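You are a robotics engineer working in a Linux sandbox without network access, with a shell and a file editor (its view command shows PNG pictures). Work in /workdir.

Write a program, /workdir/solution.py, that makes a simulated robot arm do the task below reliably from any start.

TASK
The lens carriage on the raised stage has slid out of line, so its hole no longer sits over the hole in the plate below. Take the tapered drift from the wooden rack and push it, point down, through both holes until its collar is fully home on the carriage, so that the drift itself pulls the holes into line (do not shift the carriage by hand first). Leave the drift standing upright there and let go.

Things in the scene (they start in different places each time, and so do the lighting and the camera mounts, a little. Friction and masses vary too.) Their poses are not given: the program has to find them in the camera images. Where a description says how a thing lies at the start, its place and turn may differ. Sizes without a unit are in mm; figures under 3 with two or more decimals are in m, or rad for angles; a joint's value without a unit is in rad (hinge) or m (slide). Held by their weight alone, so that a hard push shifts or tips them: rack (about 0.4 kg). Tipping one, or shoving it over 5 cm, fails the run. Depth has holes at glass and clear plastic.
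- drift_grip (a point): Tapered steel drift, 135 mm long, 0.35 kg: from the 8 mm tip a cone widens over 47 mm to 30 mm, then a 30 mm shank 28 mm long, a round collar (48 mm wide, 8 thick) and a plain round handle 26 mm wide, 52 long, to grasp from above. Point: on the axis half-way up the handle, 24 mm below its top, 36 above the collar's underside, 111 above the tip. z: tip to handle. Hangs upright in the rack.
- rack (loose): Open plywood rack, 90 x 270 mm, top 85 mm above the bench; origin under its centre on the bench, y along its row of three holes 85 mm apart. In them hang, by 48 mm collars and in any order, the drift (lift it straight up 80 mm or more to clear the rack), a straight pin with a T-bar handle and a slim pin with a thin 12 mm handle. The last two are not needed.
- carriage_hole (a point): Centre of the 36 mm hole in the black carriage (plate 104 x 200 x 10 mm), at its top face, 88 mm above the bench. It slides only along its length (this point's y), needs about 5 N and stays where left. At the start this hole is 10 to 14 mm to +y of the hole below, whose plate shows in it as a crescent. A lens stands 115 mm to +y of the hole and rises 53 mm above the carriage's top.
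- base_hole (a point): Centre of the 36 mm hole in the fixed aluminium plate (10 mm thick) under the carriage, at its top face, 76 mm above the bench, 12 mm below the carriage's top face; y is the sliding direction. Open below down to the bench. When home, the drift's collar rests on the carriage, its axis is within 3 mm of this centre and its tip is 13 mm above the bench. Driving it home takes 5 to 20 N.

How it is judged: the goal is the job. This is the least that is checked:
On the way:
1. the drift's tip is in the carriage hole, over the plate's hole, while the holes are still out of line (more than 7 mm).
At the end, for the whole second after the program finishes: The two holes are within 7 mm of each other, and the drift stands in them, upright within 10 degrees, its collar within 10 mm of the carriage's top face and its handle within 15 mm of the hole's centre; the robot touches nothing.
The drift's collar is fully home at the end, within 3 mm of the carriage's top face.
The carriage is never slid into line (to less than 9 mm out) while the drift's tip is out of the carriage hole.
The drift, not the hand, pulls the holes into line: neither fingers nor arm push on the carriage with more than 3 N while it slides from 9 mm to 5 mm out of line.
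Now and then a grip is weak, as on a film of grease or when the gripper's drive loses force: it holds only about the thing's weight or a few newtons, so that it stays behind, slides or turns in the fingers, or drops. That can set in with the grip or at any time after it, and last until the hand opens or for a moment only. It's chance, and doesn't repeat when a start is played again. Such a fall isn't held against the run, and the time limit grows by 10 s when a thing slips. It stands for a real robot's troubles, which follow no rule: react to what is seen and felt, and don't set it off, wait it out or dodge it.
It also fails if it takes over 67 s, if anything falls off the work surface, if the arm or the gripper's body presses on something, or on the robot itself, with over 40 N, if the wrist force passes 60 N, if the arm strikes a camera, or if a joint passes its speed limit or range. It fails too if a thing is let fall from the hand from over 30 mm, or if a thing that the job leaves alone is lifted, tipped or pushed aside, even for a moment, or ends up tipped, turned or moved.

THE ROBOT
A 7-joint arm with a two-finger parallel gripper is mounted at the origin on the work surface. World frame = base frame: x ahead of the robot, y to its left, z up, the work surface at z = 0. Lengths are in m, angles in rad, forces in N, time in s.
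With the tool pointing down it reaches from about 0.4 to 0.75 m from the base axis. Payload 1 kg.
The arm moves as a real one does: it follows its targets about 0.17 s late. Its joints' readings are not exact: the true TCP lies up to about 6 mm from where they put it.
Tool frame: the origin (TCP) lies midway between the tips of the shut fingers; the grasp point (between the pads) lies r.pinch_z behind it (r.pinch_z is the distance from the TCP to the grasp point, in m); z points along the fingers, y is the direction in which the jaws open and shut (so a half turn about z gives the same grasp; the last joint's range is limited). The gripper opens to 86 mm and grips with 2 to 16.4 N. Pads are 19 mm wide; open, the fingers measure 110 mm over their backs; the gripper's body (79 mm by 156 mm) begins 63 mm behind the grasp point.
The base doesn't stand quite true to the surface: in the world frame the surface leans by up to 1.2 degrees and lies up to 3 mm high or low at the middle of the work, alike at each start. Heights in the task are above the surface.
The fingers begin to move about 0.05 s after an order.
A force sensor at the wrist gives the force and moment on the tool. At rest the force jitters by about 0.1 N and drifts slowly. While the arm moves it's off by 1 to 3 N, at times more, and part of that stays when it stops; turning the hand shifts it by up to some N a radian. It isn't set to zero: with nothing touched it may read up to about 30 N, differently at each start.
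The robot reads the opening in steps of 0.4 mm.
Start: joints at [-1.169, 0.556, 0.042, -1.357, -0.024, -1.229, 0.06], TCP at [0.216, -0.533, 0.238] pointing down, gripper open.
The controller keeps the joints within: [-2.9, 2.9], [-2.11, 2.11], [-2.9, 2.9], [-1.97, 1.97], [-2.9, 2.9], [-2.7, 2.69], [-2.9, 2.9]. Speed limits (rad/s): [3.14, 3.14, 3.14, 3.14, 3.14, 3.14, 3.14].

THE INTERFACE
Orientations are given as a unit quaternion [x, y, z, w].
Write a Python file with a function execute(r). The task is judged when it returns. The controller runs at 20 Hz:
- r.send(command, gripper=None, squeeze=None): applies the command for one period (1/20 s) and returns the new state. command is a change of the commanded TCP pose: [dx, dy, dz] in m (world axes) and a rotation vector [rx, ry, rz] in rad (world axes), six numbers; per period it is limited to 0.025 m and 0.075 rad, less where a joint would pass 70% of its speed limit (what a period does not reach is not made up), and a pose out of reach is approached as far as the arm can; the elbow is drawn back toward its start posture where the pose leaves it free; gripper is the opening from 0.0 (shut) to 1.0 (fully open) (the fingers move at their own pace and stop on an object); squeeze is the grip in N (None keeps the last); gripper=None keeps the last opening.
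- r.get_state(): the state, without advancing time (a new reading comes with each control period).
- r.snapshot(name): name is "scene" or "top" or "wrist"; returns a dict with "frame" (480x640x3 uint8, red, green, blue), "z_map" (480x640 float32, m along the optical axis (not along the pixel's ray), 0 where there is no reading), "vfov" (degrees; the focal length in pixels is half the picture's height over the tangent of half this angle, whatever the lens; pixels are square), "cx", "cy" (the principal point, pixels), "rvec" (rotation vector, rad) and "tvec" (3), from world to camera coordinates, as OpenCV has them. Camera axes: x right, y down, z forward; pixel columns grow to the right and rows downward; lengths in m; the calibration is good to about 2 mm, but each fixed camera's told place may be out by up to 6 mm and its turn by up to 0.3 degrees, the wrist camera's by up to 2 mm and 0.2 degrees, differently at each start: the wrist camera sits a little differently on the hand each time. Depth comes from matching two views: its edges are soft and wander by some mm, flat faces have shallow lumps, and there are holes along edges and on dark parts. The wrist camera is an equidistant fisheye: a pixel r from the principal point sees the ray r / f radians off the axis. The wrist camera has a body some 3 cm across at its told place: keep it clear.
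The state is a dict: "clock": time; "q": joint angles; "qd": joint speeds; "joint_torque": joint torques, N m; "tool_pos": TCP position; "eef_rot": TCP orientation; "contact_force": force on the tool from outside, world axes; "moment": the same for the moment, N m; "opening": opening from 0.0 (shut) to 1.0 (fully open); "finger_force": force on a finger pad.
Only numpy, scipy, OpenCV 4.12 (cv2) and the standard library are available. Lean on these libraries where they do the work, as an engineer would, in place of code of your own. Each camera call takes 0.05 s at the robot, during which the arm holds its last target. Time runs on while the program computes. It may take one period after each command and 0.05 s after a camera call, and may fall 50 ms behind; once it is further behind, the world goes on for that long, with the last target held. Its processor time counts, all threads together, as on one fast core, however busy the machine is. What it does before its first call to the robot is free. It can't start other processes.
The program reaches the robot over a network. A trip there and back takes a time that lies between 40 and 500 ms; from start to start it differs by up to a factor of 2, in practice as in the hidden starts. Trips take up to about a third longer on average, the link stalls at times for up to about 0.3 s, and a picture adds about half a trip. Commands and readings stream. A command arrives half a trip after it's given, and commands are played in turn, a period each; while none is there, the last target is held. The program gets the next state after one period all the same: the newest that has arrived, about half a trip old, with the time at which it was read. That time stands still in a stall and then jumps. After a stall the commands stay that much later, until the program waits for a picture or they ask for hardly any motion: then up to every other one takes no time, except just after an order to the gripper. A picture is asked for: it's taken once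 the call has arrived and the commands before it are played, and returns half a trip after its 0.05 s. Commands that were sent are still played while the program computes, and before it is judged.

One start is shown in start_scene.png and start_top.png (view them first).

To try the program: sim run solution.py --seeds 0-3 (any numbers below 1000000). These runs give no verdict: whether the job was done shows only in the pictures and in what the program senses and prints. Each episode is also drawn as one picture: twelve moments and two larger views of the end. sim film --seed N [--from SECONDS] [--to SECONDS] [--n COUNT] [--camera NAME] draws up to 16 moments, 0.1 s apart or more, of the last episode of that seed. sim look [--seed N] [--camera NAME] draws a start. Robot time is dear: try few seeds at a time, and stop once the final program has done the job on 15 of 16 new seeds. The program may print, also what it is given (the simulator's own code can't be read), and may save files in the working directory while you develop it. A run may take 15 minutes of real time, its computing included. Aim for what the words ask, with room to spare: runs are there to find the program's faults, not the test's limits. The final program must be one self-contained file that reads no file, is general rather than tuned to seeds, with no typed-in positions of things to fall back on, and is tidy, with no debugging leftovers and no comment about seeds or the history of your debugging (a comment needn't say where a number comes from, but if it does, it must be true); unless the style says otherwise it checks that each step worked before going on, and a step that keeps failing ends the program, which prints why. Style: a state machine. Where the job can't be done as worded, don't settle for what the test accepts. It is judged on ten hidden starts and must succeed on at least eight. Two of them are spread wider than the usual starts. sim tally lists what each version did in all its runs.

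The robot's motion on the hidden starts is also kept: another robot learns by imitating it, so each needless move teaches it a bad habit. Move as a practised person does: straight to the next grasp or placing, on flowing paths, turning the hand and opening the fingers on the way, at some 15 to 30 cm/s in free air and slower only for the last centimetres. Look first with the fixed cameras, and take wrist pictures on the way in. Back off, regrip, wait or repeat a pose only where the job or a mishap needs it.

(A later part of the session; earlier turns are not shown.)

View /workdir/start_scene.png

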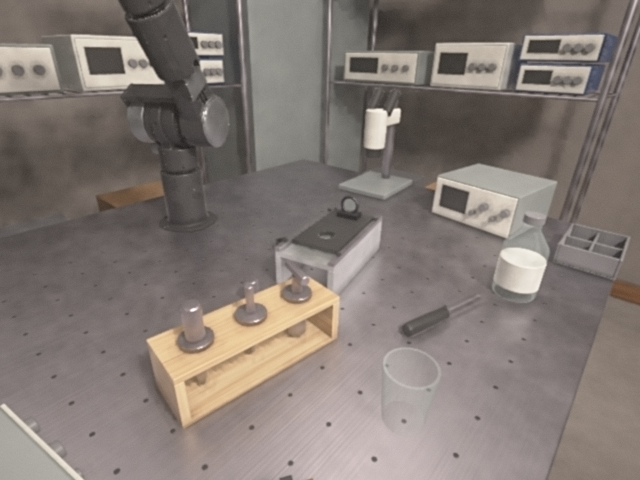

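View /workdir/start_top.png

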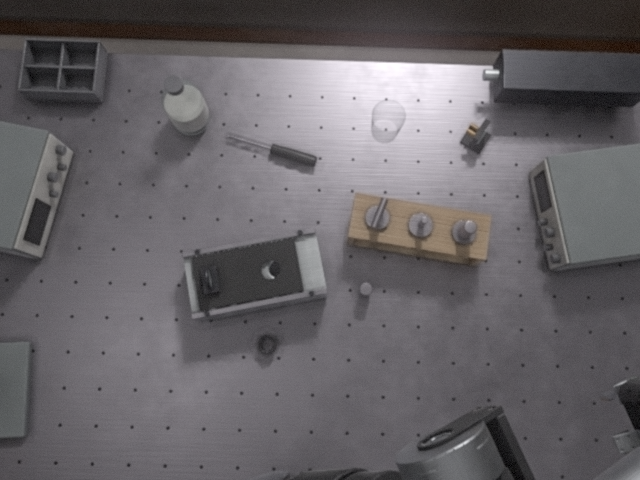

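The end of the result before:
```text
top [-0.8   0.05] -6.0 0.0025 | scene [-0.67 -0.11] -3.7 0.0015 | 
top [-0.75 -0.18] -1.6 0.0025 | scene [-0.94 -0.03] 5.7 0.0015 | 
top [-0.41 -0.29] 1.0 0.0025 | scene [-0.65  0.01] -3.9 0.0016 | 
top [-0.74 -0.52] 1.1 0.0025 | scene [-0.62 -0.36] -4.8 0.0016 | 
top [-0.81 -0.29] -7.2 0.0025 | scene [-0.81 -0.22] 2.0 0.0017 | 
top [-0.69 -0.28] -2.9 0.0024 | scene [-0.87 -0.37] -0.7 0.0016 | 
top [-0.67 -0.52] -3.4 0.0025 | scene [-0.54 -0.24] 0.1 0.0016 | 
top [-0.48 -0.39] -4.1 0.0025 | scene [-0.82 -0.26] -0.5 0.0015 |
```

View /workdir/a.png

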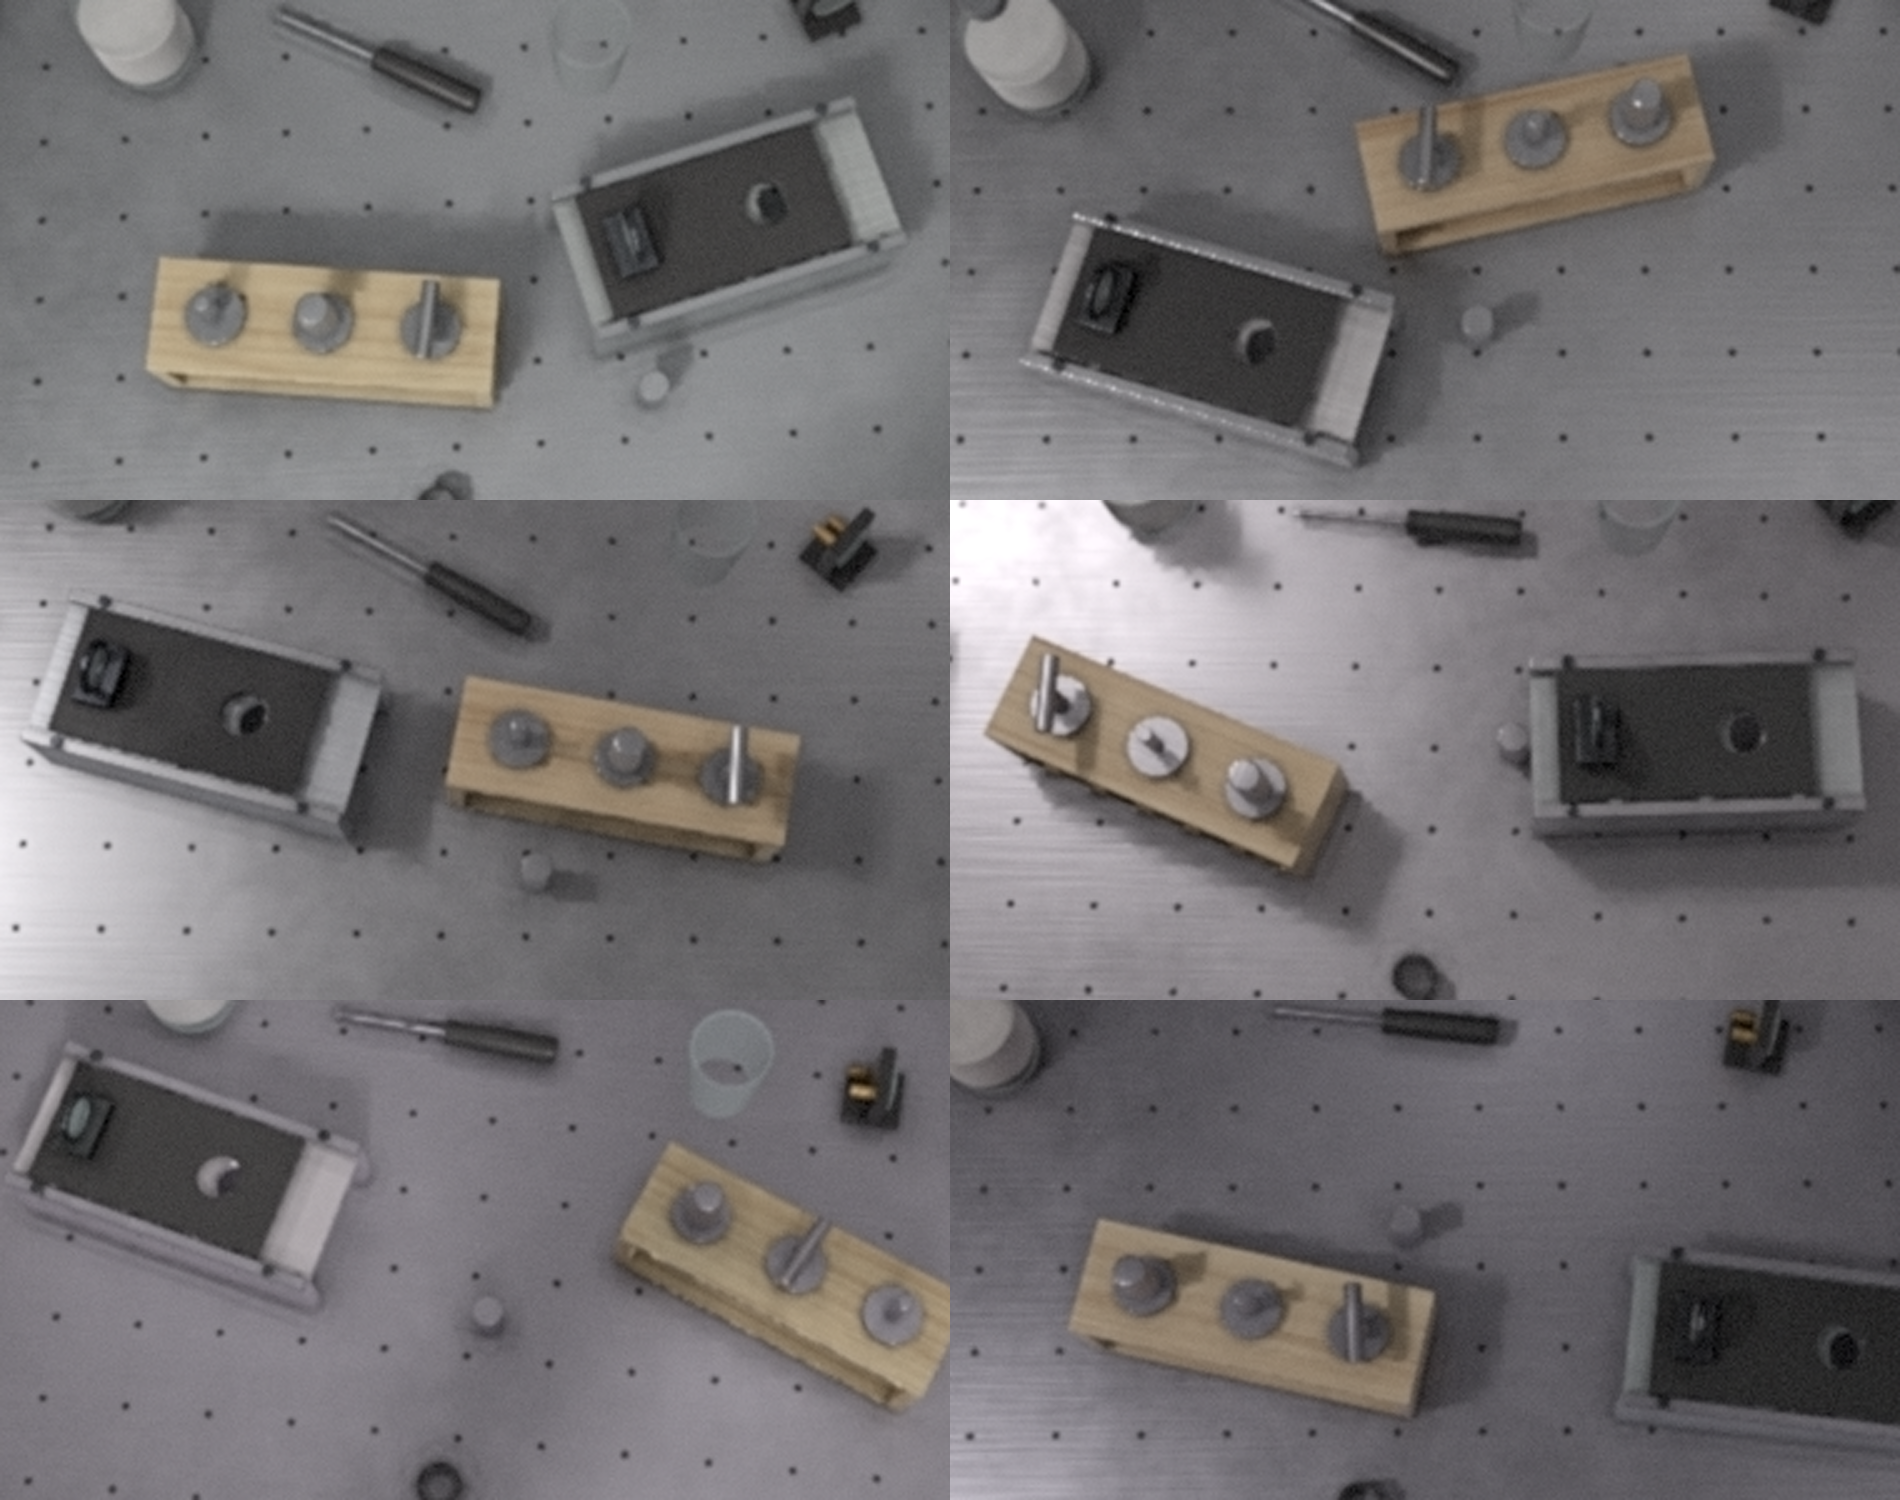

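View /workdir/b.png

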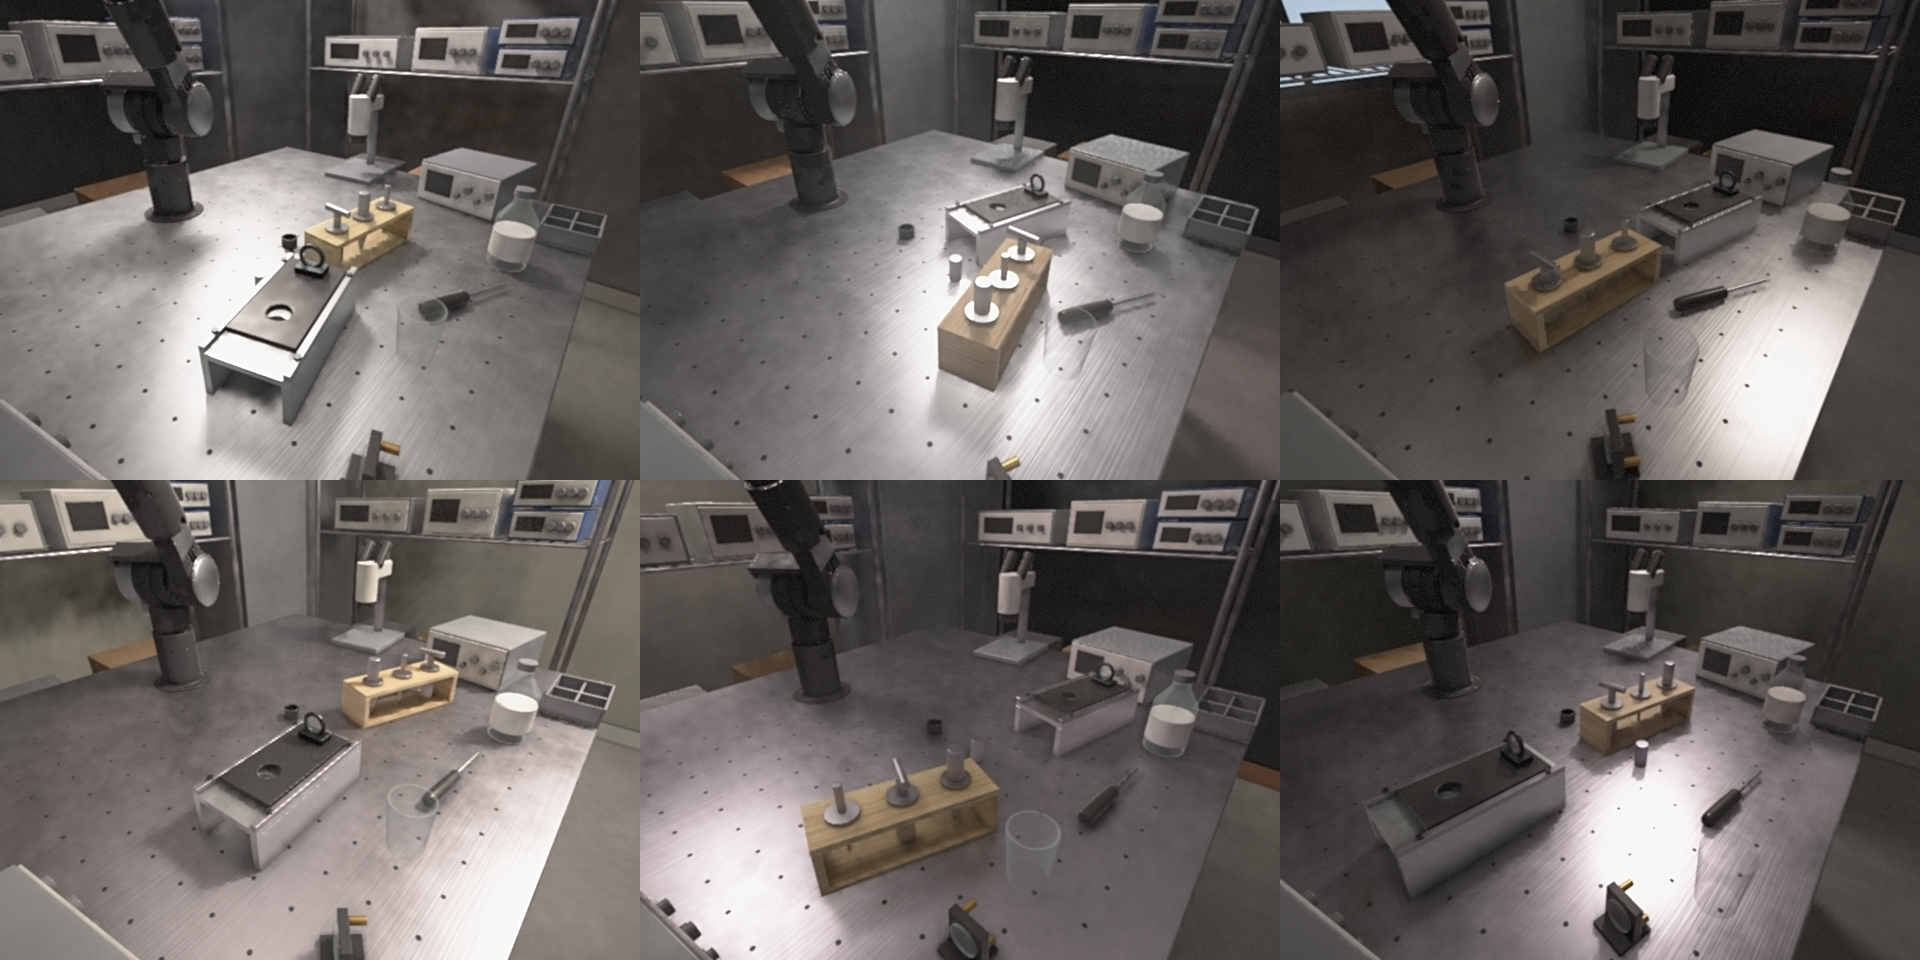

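```bash
cd /workdir; cat > per.py <<'E'
import cv2
import numpy as np
from scipy import ndimage
from scipy.optimize import least_squares
from scipy.spatial.transform import Rotation

cv2.setNumThreads(1)
RACK_TOP=0.085; CARRIAGE_TOP=0.088; RACK_PITCH=0.085

class View:
    """One picture with its camera model, in a given frame."""

    def __init__(self, shot, fisheye, frame=(np.eye(3), np.zeros(3))):
        self.rgb = shot["frame"].astype(np.float32)
        self.depth = shot["z_map"]
        self.fisheye = fisheye
        self.focal = self.depth.shape[0] / 2 / np.tan(np.radians(shot["vfov"]) / 2)
        self.centre = np.array([shot["cx"], shot["cy"]])
        to_camera = Rotation.from_rotvec(shot["rvec"]).as_matrix()
        self.rot = to_camera @ frame[0]
        self.eye = frame[0].T @ (-to_camera.T @ shot["tvec"] - frame[1])

    def project(self, points):
        p = (points - self.eye) @ self.rot.T
        if self.fisheye:
            off = np.maximum(np.hypot(p[..., 0], p[..., 1]), 1e-9)
            scale = np.arctan2(off, p[..., 2]) / off
        else:
            scale = 1 / p[..., 2]
        return self.centre + self.focal * p[..., :2] * scale[..., None]

    def cloud(self, step=1):
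        """Points seen, pixel by pixel; NaN where there is no depth."""
        v, u = np.mgrid[:self.depth.shape[0]:step, :self.depth.shape[1]:step]
        xy = (np.dstack([u, v]) - self.centre) / self.focal
        if self.fisheye:
            angle = np.maximum(np.hypot(xy[..., 0], xy[..., 1]), 1e-9)
            xy = xy * (np.tan(angle) / angle)[..., None]
        z = self.depth[::step, ::step]
        z = np.where(z > 0, z, np.nan)
        return np.dstack([xy * z[..., None], z]) @ self.rot + self.eye

    def sample(self, image, points):
        px = self.project(points).astype(np.float32)
        return cv2.remap(np.ascontiguousarray(image, np.float32), px, None, cv2.INTER_LINEAR, borderMode=cv2.BORDER_REPLICATE)


def fit_plane(points, tolerances):
    design = np.c_[points[:, :2], np.ones(len(points))]
    coef = np.array([0, 0, np.median(points[:, 2])])
    for tol in tolerances:
        near = np.abs(points[:, 2] - design @ coef) < tol
        coef = np.linalg.lstsq(design[near], points[near, 2], rcond=None)[0]
    return coef


def find_bench(views):
    planes=[]
    for view in views:
        p = view.cloud(4).reshape(-1, 3)
        p = p[(np.abs(p[:, 2]) < 0.03) & (p[:, 0] > 0.2) & (p[:, 0] < 0.85) & (np.abs(p[:, 1]) < 0.45)]
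        planes.append(fit_plane(p, (0.015, 0.008, 0.005, 0.005)))
    return planes

def frame_of(plane):
    a,b,c=plane
    normal=np.array([-a,-b,1])/np.linalg.norm([a,b,1])
    return Rotation.align_vectors([normal],[[0,0,1]])[0].as_matrix(), np.array([0,0,c])

def level_grid(xs, ys, z):
    x, y = np.meshgrid(xs, ys, indexing="ij")
    return np.dstack([x, y, np.full_like(x, z)])

def woodiness(rgb, white):
    c = rgb / white
    return (c[..., 0] - c[..., 2]) / (c.sum(-1) / 3 + 0.05)

def boxes(mask, grid):
    count, labels, stats, _ = cv2.connectedComponentsWithStats(mask.astype(np.uint8))
    for k in range(1, count):
        if stats[k, cv2.CC_STAT_AREA] < 500: continue
        xy = grid[labels == k][:, :2].astype(np.float32)
        centre, size, angle = cv2.minAreaRect(xy)
        angle = np.radians(angle + (90 if size[1] > size[0] else 0))
        yield np.array(centre), np.array([np.cos(angle), np.sin(angle)]), np.sort(size)

def survey(view,dbg=None):
    cell=0.002
    grid = level_grid(np.arange(0.25, 0.9, cell), np.arange(-0.5, 0.5, cell), RACK_TOP)
    cloud = view.cloud()
    raw = cloud[..., 2]
    near = ndimage.distance_transform_edt(np.isnan(raw), return_distances=False, return_indices=True)
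    height = view.sample(raw[tuple(near)], grid)
    white = np.median(view.rgb[np.abs(raw) < 0.005][::20], axis=0)
    rgb = cv2.GaussianBlur(view.sample(view.rgb, grid),(0,0),0.8)
    w=woodiness(rgb,white)
    raised=(height>0.06)&(height<0.17)
    wood=(w>0.25)&raised
    rack=ndimage.binary_fill_holes(cv2.morphologyEx(wood.astype(np.uint8),cv2.MORPH_CLOSE,np.ones((7,7))))
    rest=ndimage.binary_fill_holes(raised&~cv2.dilate(rack.astype(np.uint8),np.ones((9,9))).astype(bool))
    rest=cv2.morphologyEx(rest.astype(np.uint8),cv2.MORPH_OPEN,cv2.getStructuringElement(cv2.MORPH_ELLIPSE,(21,21)))
    return grid,height,rgb,w,list(boxes(rack,grid)),list(boxes(rest,grid)),cloud
E
cat > t1.py <<'E'
from per import *
import pickle,glob,time
np.set_printoptions(precision=4,suppress=True)
out=[]
for f in sorted(glob.glob('data/g_*')):
    d=pickle.load(open(f,'rb'));t=time.time()
    fr=frame_of(find_bench([View(d['top'],False)])[0]);v=View(d['top'],False,fr)
    grid,height,rgb,w,rk,st,cl=survey(v);print(time.time()-t)
    rk=min(rk,key=lambda b:np.abs(b[2]-[.09,.27]).sum());st=min(st,key=lambda b:np.abs(b[2]-[.135,.265]).sum());print(rk,st)
    row=[]
    for c,a,s in(rk,st):
        a=a*np.sign(a[1]);b=np.array([a[1],-a[0]])
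        g=level_grid(np.arange(-.08,.08,.001),np.arange(-.15,.15,.001),.088);g[...,:2]=c+g[...,:1]*b+g[...,1:2]*a
        im=v.sample(v.rgb,g);h=v.sample(np.nan_to_num(cl[...,2]),g)
        row+=[im[...,::-1].astype(np.uint8),cv2.applyColorMap(np.clip((h-.04)/.12*255,0,255).astype(np.uint8),cv2.COLORMAP_TURBO)]
        if s[0]<.11:row.append(cv2.cvtColor(np.clip(woodiness(im,np.median(v.rgb.reshape(-1,3),0))*255+50,0,255).astype(np.uint8),cv2.COLOR_GRAY2BGR))
    out.append(np.hstack(row))
cv2.imwrite('a.png',np.vstack(out))
E
python3 t1.py
```

View /workdir/a.png

```text
0.13052964210510254
(array([0.5236, 0.139 ]), array([0.1129, 0.9936]), array([0.0935, 0.2706])) (array([ 0.5998, -0.1801]), array([-0.2781,  0.9606]), array([0.1407, 0.2529]))
0.09499526023864746
(array([ 0.6665, -0.0815]), array([-0.2013,  0.9795]), array([0.0949, 0.2672])) (array([0.5179, 0.1669]), array([0.2788, 0.9603]), array([0.1327, 0.2535]))
0.09834671020507812
(array([ 0.5751, -0.1068]), array([0.1705, 0.9854]), array([0.095 , 0.2681])) (array([0.6148, 0.2238]), array([0.2265, 0.974 ]), array([0.1367, 0.2604]))
0.09576678276062012
(array([0.5526, 0.2388]), array([0.375, 0.927]), array([0.0872, 0.2705])) (array([ 0.5775, -0.1804]), array([-0.0319,  0.9995]), array([0.1375, 0.2508]))
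0.09073281288146973
(array([ 0.5857, -0.2233]), array([0.3987, 0.9171]), array([0.0911, 0.2646])) (array([0.6236, 0.2702]), array([0.2559, 0.9667]), array([0.1374, 0.2579]))
0.09294462203979492
(array([0.5236, 0.1423]), array([0.2234, 0.9747]), array([0.0873, 0.2693])) (array([ 0.4927, -0.2774]), array([0.0948, 0.9955]), array([0.1374, 0.2572]))
0.08949947357177734
(array([ 0.6646, -0.1082]), array([0.2587, 0.9659]), array([0.0927, 0.2656])) (array([0.4774, 0.2592]), array([0.0493, 0.9988]), array([0.1365, 0.2586]))
0.09490585327148438
(array([0.4632, 0.1756]), array([-0.4472,  0.8944]), array([0.0912, 0.263 ])) (array([ 0.5746, -0.2845]), array([0.1618, 0.9868]), array([0.1422, 0.2637]))
```

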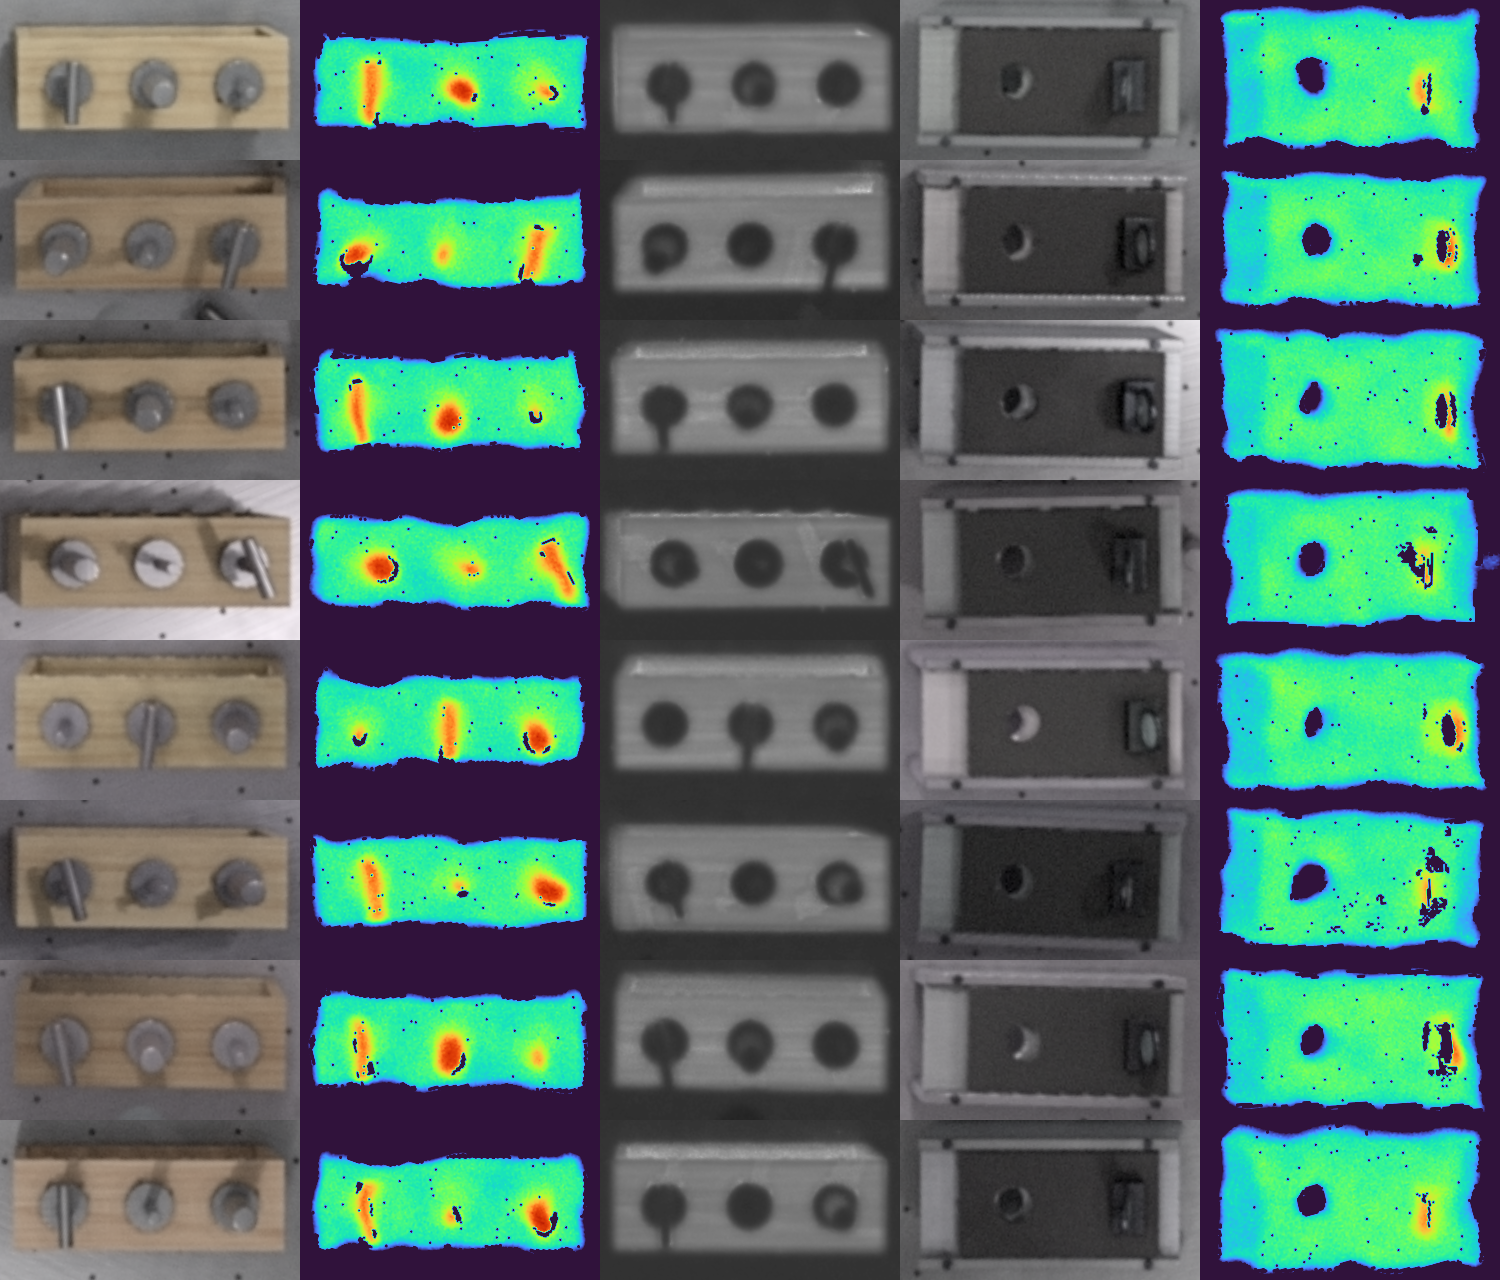

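```bash
cd /workdir; cat > ex1.py <<'E'
exec(open('/workdir/per.py').read())
import pickle,os
def execute(r):
    top=r.snapshot('top');fr=frame_of(find_bench([View(top,False)])[0]);v=View(top,False,fr)
    grid,height,rgb,w,rk,st,cl=survey(v)
    rk=min(rk,key=lambda b:np.abs(b[2]-[.09,.27]).sum());st=min(st,key=lambda b:np.abs(b[2]-[.135,.265]).sum())
    s=r.get_state();pos=s['tool_pos'].copy();rot=Rotation.from_quat(s['eef_rot']);log=[];pics=[]
    def go(p,yaw,T,g=None):
        nonlocal pos,rot
        p=fr[0]@p+fr[1];R1=Rotation.from_matrix(fr[0])*Rotation.from_euler('xz',[np.pi,yaw])
        d=p-pos;rv=(R1*rot.inv()).as_rotvec();n=int(T*20);t=np.linspace(0,1,n+1);sm=t**3*(10-15*t+6*t*t)
        for k in np.diff(sm):
            s=r.send(np.r_[d*k,rv*k],gripper=g);pos=pos+d*k;log.append((pos,s))
        rot=R1
    def wait(n):
        for i in range(n): log.append((pos,r.send(np.zeros(6))))
    def pic():
        pics.append((r.snapshot('wrist'),r.get_state()))
    go(np.r_[rk[0],.2],0,3,.7);pic();wait(10);pic()
    a=st[1]*np.sign(st[1][1])
    go(np.r_[rk[0],.26],0,.7)
    go(np.r_[st[0]-a*.03,.26],0,2,.3);pic();wait(10);pic()
    pickle.dump((top,fr,log,pics),open('data/e_%d.pkl'%len(os.listdir('data')),'wb'))
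    for p,s in log[::3]: print(round(s['clock'],2),((s['tool_pos']-p)*1e3).round(1),s['contact_force'].round(1),s['q'].round(2),round(s['opening'],2))
E
sim run ex1.py --seeds 0; ls data pics; python3 - <<'E'
import pickle,glob,cv2,numpy as np
from per import *
top,fr,log,pics=pickle.load(open(glob.glob('data/e_*')[0],'rb'))
a=[];b=[]
for p,s in pics:
    v=View(p,True,fr);h=v.cloud()[...,2];print(v.eye,s['clock'],s['tool_pos'],find_bench([v]))
    c=cv2.applyColorMap(np.clip((np.nan_to_num(h)+.01)/.17*255,0,255).astype(np.uint8),cv2.COLORMAP_TURBO);c[np.isnan(h)]=0
    a.append(np.hstack([p['frame'][...,::-1],c]))
cv2.imwrite('a.png',np.vstack(a))
E
```

View /workdir/a.png

```text
seed 0: ran (9.11 s)
  peaks (forces smoothed over 0.04 s; joint_speed as a share of its limit): {'wrist_N': 0.84, 'joint_speed': 0.19}
  printed:
    0.22 [-0.2 -0.1  0. ] [  6.1  12.2 -20.2] [-1.17  0.56  0.04 -1.37 -0.02 -1.23  0.06] 1.0
    0.37 [-1.2 -1.2  0.1] [  6.2  11.9 -20.2] [-1.17  0.56  0.04 -1.37 -0.02 -1.23  0.06] 0.97
    0.52 [-6.  -5.9  0.5] [  6.3  11.8 -20.4] [-1.17  0.56  0.04 -1.37 -0.02 -1.23  0.06] 0.73
    0.67 [-14.8 -16.    3.1] [  5.7  12.1 -20.1] [-1.17  0.55  0.04 -1.37 -0.02 -1.23  0.06] 0.7
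    0.82 [-24.4 -27.7   5.6] [  5.2  11.9 -19.9] [-1.15  0.55  0.04 -1.38 -0.02 -1.22  0.06] 0.7
    0.97 [-35.9 -38.7   6.2] [  4.9  11.2 -21. ] [-1.13  0.53  0.05 -1.4  -0.03 -1.21  0.06] 0.7
    1.12 [-45.3 -49.1   7.1] [  5.2  12.5 -20.4] [-1.09  0.52  0.05 -1.43 -0.03 -1.19  0.06] 0.7
    1.27 [-55.2 -59.2   8.2] [  5.3  12.1 -20.3] [-1.03  0.5   0.07 -1.47 -0.04 -1.18  0.06] 0.7
    1.42 [-63.4 -67.7   9.1] [  5.1  12.  -21.5] [-0.97  0.48  0.08 -1.51 -0.04 -1.16  0.06] 0.7
    1.57 [-69.3 -73.9   9.8] [  4.8  12.1 -20.2] [-0.89  0.46  0.1  -1.54 -0.05 -1.14  0.07] 0.7
    1.72 [-72.6 -77.4  10.3] [  6.2  13.6 -20.6] [-0.81  0.46  0.13 -1.55 -0.07 -1.13  0.09] 0.7
    1.87 [-73.8 -77.6  13.1] [  6.4  11.6 -19.6] [-0.72  0.46  0.16 -1.56 -0.08 -1.13  0.1 ] 0.7
    2.02 [-72.6 -74.3  12.3] [  5.5  11.8 -20.3] [-0.63  0.48  0.19 -1.54 -0.1  -1.13  0.11] 0.7
    2.17 [-67.4 -69.1  12. ] [  4.7  12.1 -21. ] [-0.55  0.51  0.23 -1.5  -0.13 -1.15  0.12] 0.7
    2.32 [-59.8 -61.3  11.3] [  4.8  13.5 -18.5] [-0.48  0.55  0.26 -1.44 -0.15 -1.17  0.12] 0.7
    2.47 [-50.2 -51.3  10.2] [  5.3  12.4 -20.2] [-0.42  0.59  0.29 -1.37 -0.18 -1.2   0.12] 0.7
    2.62 [-39.4 -40.    9. ] [  5.2  11.8 -20.6] [-0.36  0.64  0.31 -1.29 -0.2  -1.24  0.11] 0.7
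    2.77 [-28.2 -28.4   7.7] [  6.2  13.3 -21.4] [-0.32  0.68  0.33 -1.23 -0.22 -1.27  0.1 ] 0.7
    2.92 [-17.7 -17.5   6.5] [  6.1  12.  -20.6] [-0.29  0.71  0.34 -1.17 -0.24 -1.3   0.08] 0.7
    3.07 [-8.6 -9.1  5.5] [  5.5  12.3 -20.2] [-0.27  0.74  0.34 -1.13 -0.24 -1.32  0.07] 0.7
    3.43 [ 0.3 -3.8  3.3] [  4.8  11.6 -20.2] [-0.25  0.76  0.33 -1.08 -0.24 -1.33  0.06] 0.7
    3.58 [ 0.4 -3.9  3.1] [  4.7  11.8 -20.3] [-0.24  0.76  0.33 -1.08 -0.24 -1.33  0.05] 0.7
    3.73 [ 0.4 -3.9  3.1] [  4.8  11.8 -20.5] [-0.24  0.77  0.32 -1.08 -0.23 -1.33  0.05] 0.7
    3.88 [ 0.4 -3.7  3. ] [  4.8  11.7 -20.4] [-0.23  0.77  0.31 -1.08 -0.22 -1.33  0.05] 0.7
    4.26 [ 0.3 -3.6 -1.2] [  5.   11.7 -20.4] [-0.23  0.77  0.29 -1.07 -0.21 -1.33  0.04] 0.7
    4.41 [ -0.   -3.8 -18.4] [  4.7  12.  -20.7] [-0.22  0.77  0.29 -1.07 -0.21 -1.34  0.04] 0.7
    4.56 [ -0.6  -3.6 -35.7] [  5.4  12.4 -21.2] [-0.22  0.77  0.29 -1.05 -0.21 -1.36  0.03] 0.7
    4.71 [ -0.5  -4.  -31.9] [  4.7  11.  -20.1] [-0.22  0.76  0.28 -1.01 -0.2  -1.4   0.03] 0.7
    4.86 [  0.6  -4.9 -12.4] [  5.4  11.  -20.3] [-0.21  0.75  0.28 -0.97 -0.2  -1.45  0.02] 0.7
    5.01 [ 2.2 -5.4 -1.6] [  5.3  11.3 -20.1] [-0.21  0.75  0.28 -0.95 -0.2  -1.47  0.02] 0.67
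    5.16 [  6.4 -11.6   0.9] [  4.5  11.3 -20.9] [-0.21  0.75  0.28 -0.94 -0.19 -1.48  0.02] 0.39
    5.31 [ 15.2 -23.5   4.4] [  5.7  10.9 -20.6] [-0.2   0.74  0.27 -0.95 -0.19 -1.48  0.02] 0.3
    5.46 [ 22.9 -34.6   3.4] [  4.8  11.1 -20.2] [-0.19  0.72  0.25 -0.98 -0.17 -1.46  0.03] 0.3
    5.61 [ 30.6 -45.    3.6] [  5.3  11.8 -20. ] [-0.16  0.69  0.24 -1.04 -0.16 -1.43  0.05] 0.3
    5.76 [ 36.5 -52.7   4. ] [  5.4  10.6 -20.1] [-0.12  0.65  0.22 -1.11 -0.14 -1.39  0.07] 0.3
    5.91 [ 39.5 -56.1   4.5] [  5.7  10.8 -19.9] [-0.08  0.6   0.2  -1.19 -0.12 -1.36  0.11] 0.3
    6.06 [ 39.  -54.9   5. ] [  5.7  11.8 -20.4] [-0.02  0.56  0.18 -1.27 -0.1  -1.32  0.15] 0.3
    6.21 [ 35.  -49.2   5.3] [  4.2  11.  -19.9] [ 0.04  0.52  0.16 -1.34 -0.09 -1.29  0.2 ] 0.3
    6.36 [ 28.3 -39.8   5.7] [  4.8  11.4 -20.3] [ 0.1   0.48  0.15 -1.4  -0.08 -1.27  0.25] 0.3
    6.51 [ 19.8 -28.3   5.9] [  3.4  11.3 -20.7] [ 0.15  0.46  0.14 -1.44 -0.07 -1.25  0.29] 0.3
    6.66 [ 11.3 -17.    5.1] [  6.   12.  -20.3] [ 0.19  0.44  0.13 -1.47 -0.06 -1.24  0.32] 0.3
    6.81 [ 4.5 -8.8  3.9] [  5.   11.4 -20.5] [ 0.21  0.44  0.13 -1.48 -0.06 -1.23  0.34] 0.3
    7.18 [ 0.7 -4.2  3. ] [  4.9  11.8 -20.2] [ 0.23  0.43  0.11 -1.49 -0.05 -1.23  0.35] 0.3
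    7.33 [ 0.4 -4.1  3.1] [  5.1  11.6 -20.4] [ 0.23  0.43  0.11 -1.49 -0.05 -1.23  0.35] 0.3
    7.48 [-0.2 -4.   3.2] [  5.3  11.7 -20.5] [ 0.23  0.43  0.11 -1.49 -0.05 -1.23  0.35] 0.3
seed 0 drawn, picture: /workdir/pics/film_9_0.png
1 run
data:
e_8.pkl
g_0_868.pkl
g_1_869.pkl
g_2_870.pkl
g_3_872.pkl
g_4_1400.pkl
g_5_1403.pkl
g_6_1406.pkl
g_7_1409.pkl

pics:
film_9_0.png
[ 0.74305619 -0.10210551  0.3487476 ] 3.3833 [ 0.66924086 -0.08368744  0.20051935] [array([ 0.00686762, -0.00186492, -0.00309208])]
[ 0.74419027 -0.10367074  0.34819661] 4.1083 [ 0.66928197 -0.08446834  0.20016012] [array([ 0.00676186, -0.00195394, -0.00298631])]
[0.58882814 0.11381447 0.4087176 ] 7.0333 [0.51382716 0.134257   0.2615583 ] [array([ 0.0071488 ,  0.00058305, -0.00282977])]
[0.58610126 0.11537498 0.40846413] 7.7583 [0.51159955 0.13476436 0.26177462] [array([ 0.00703594,  0.00053458, -0.00277014])]
```

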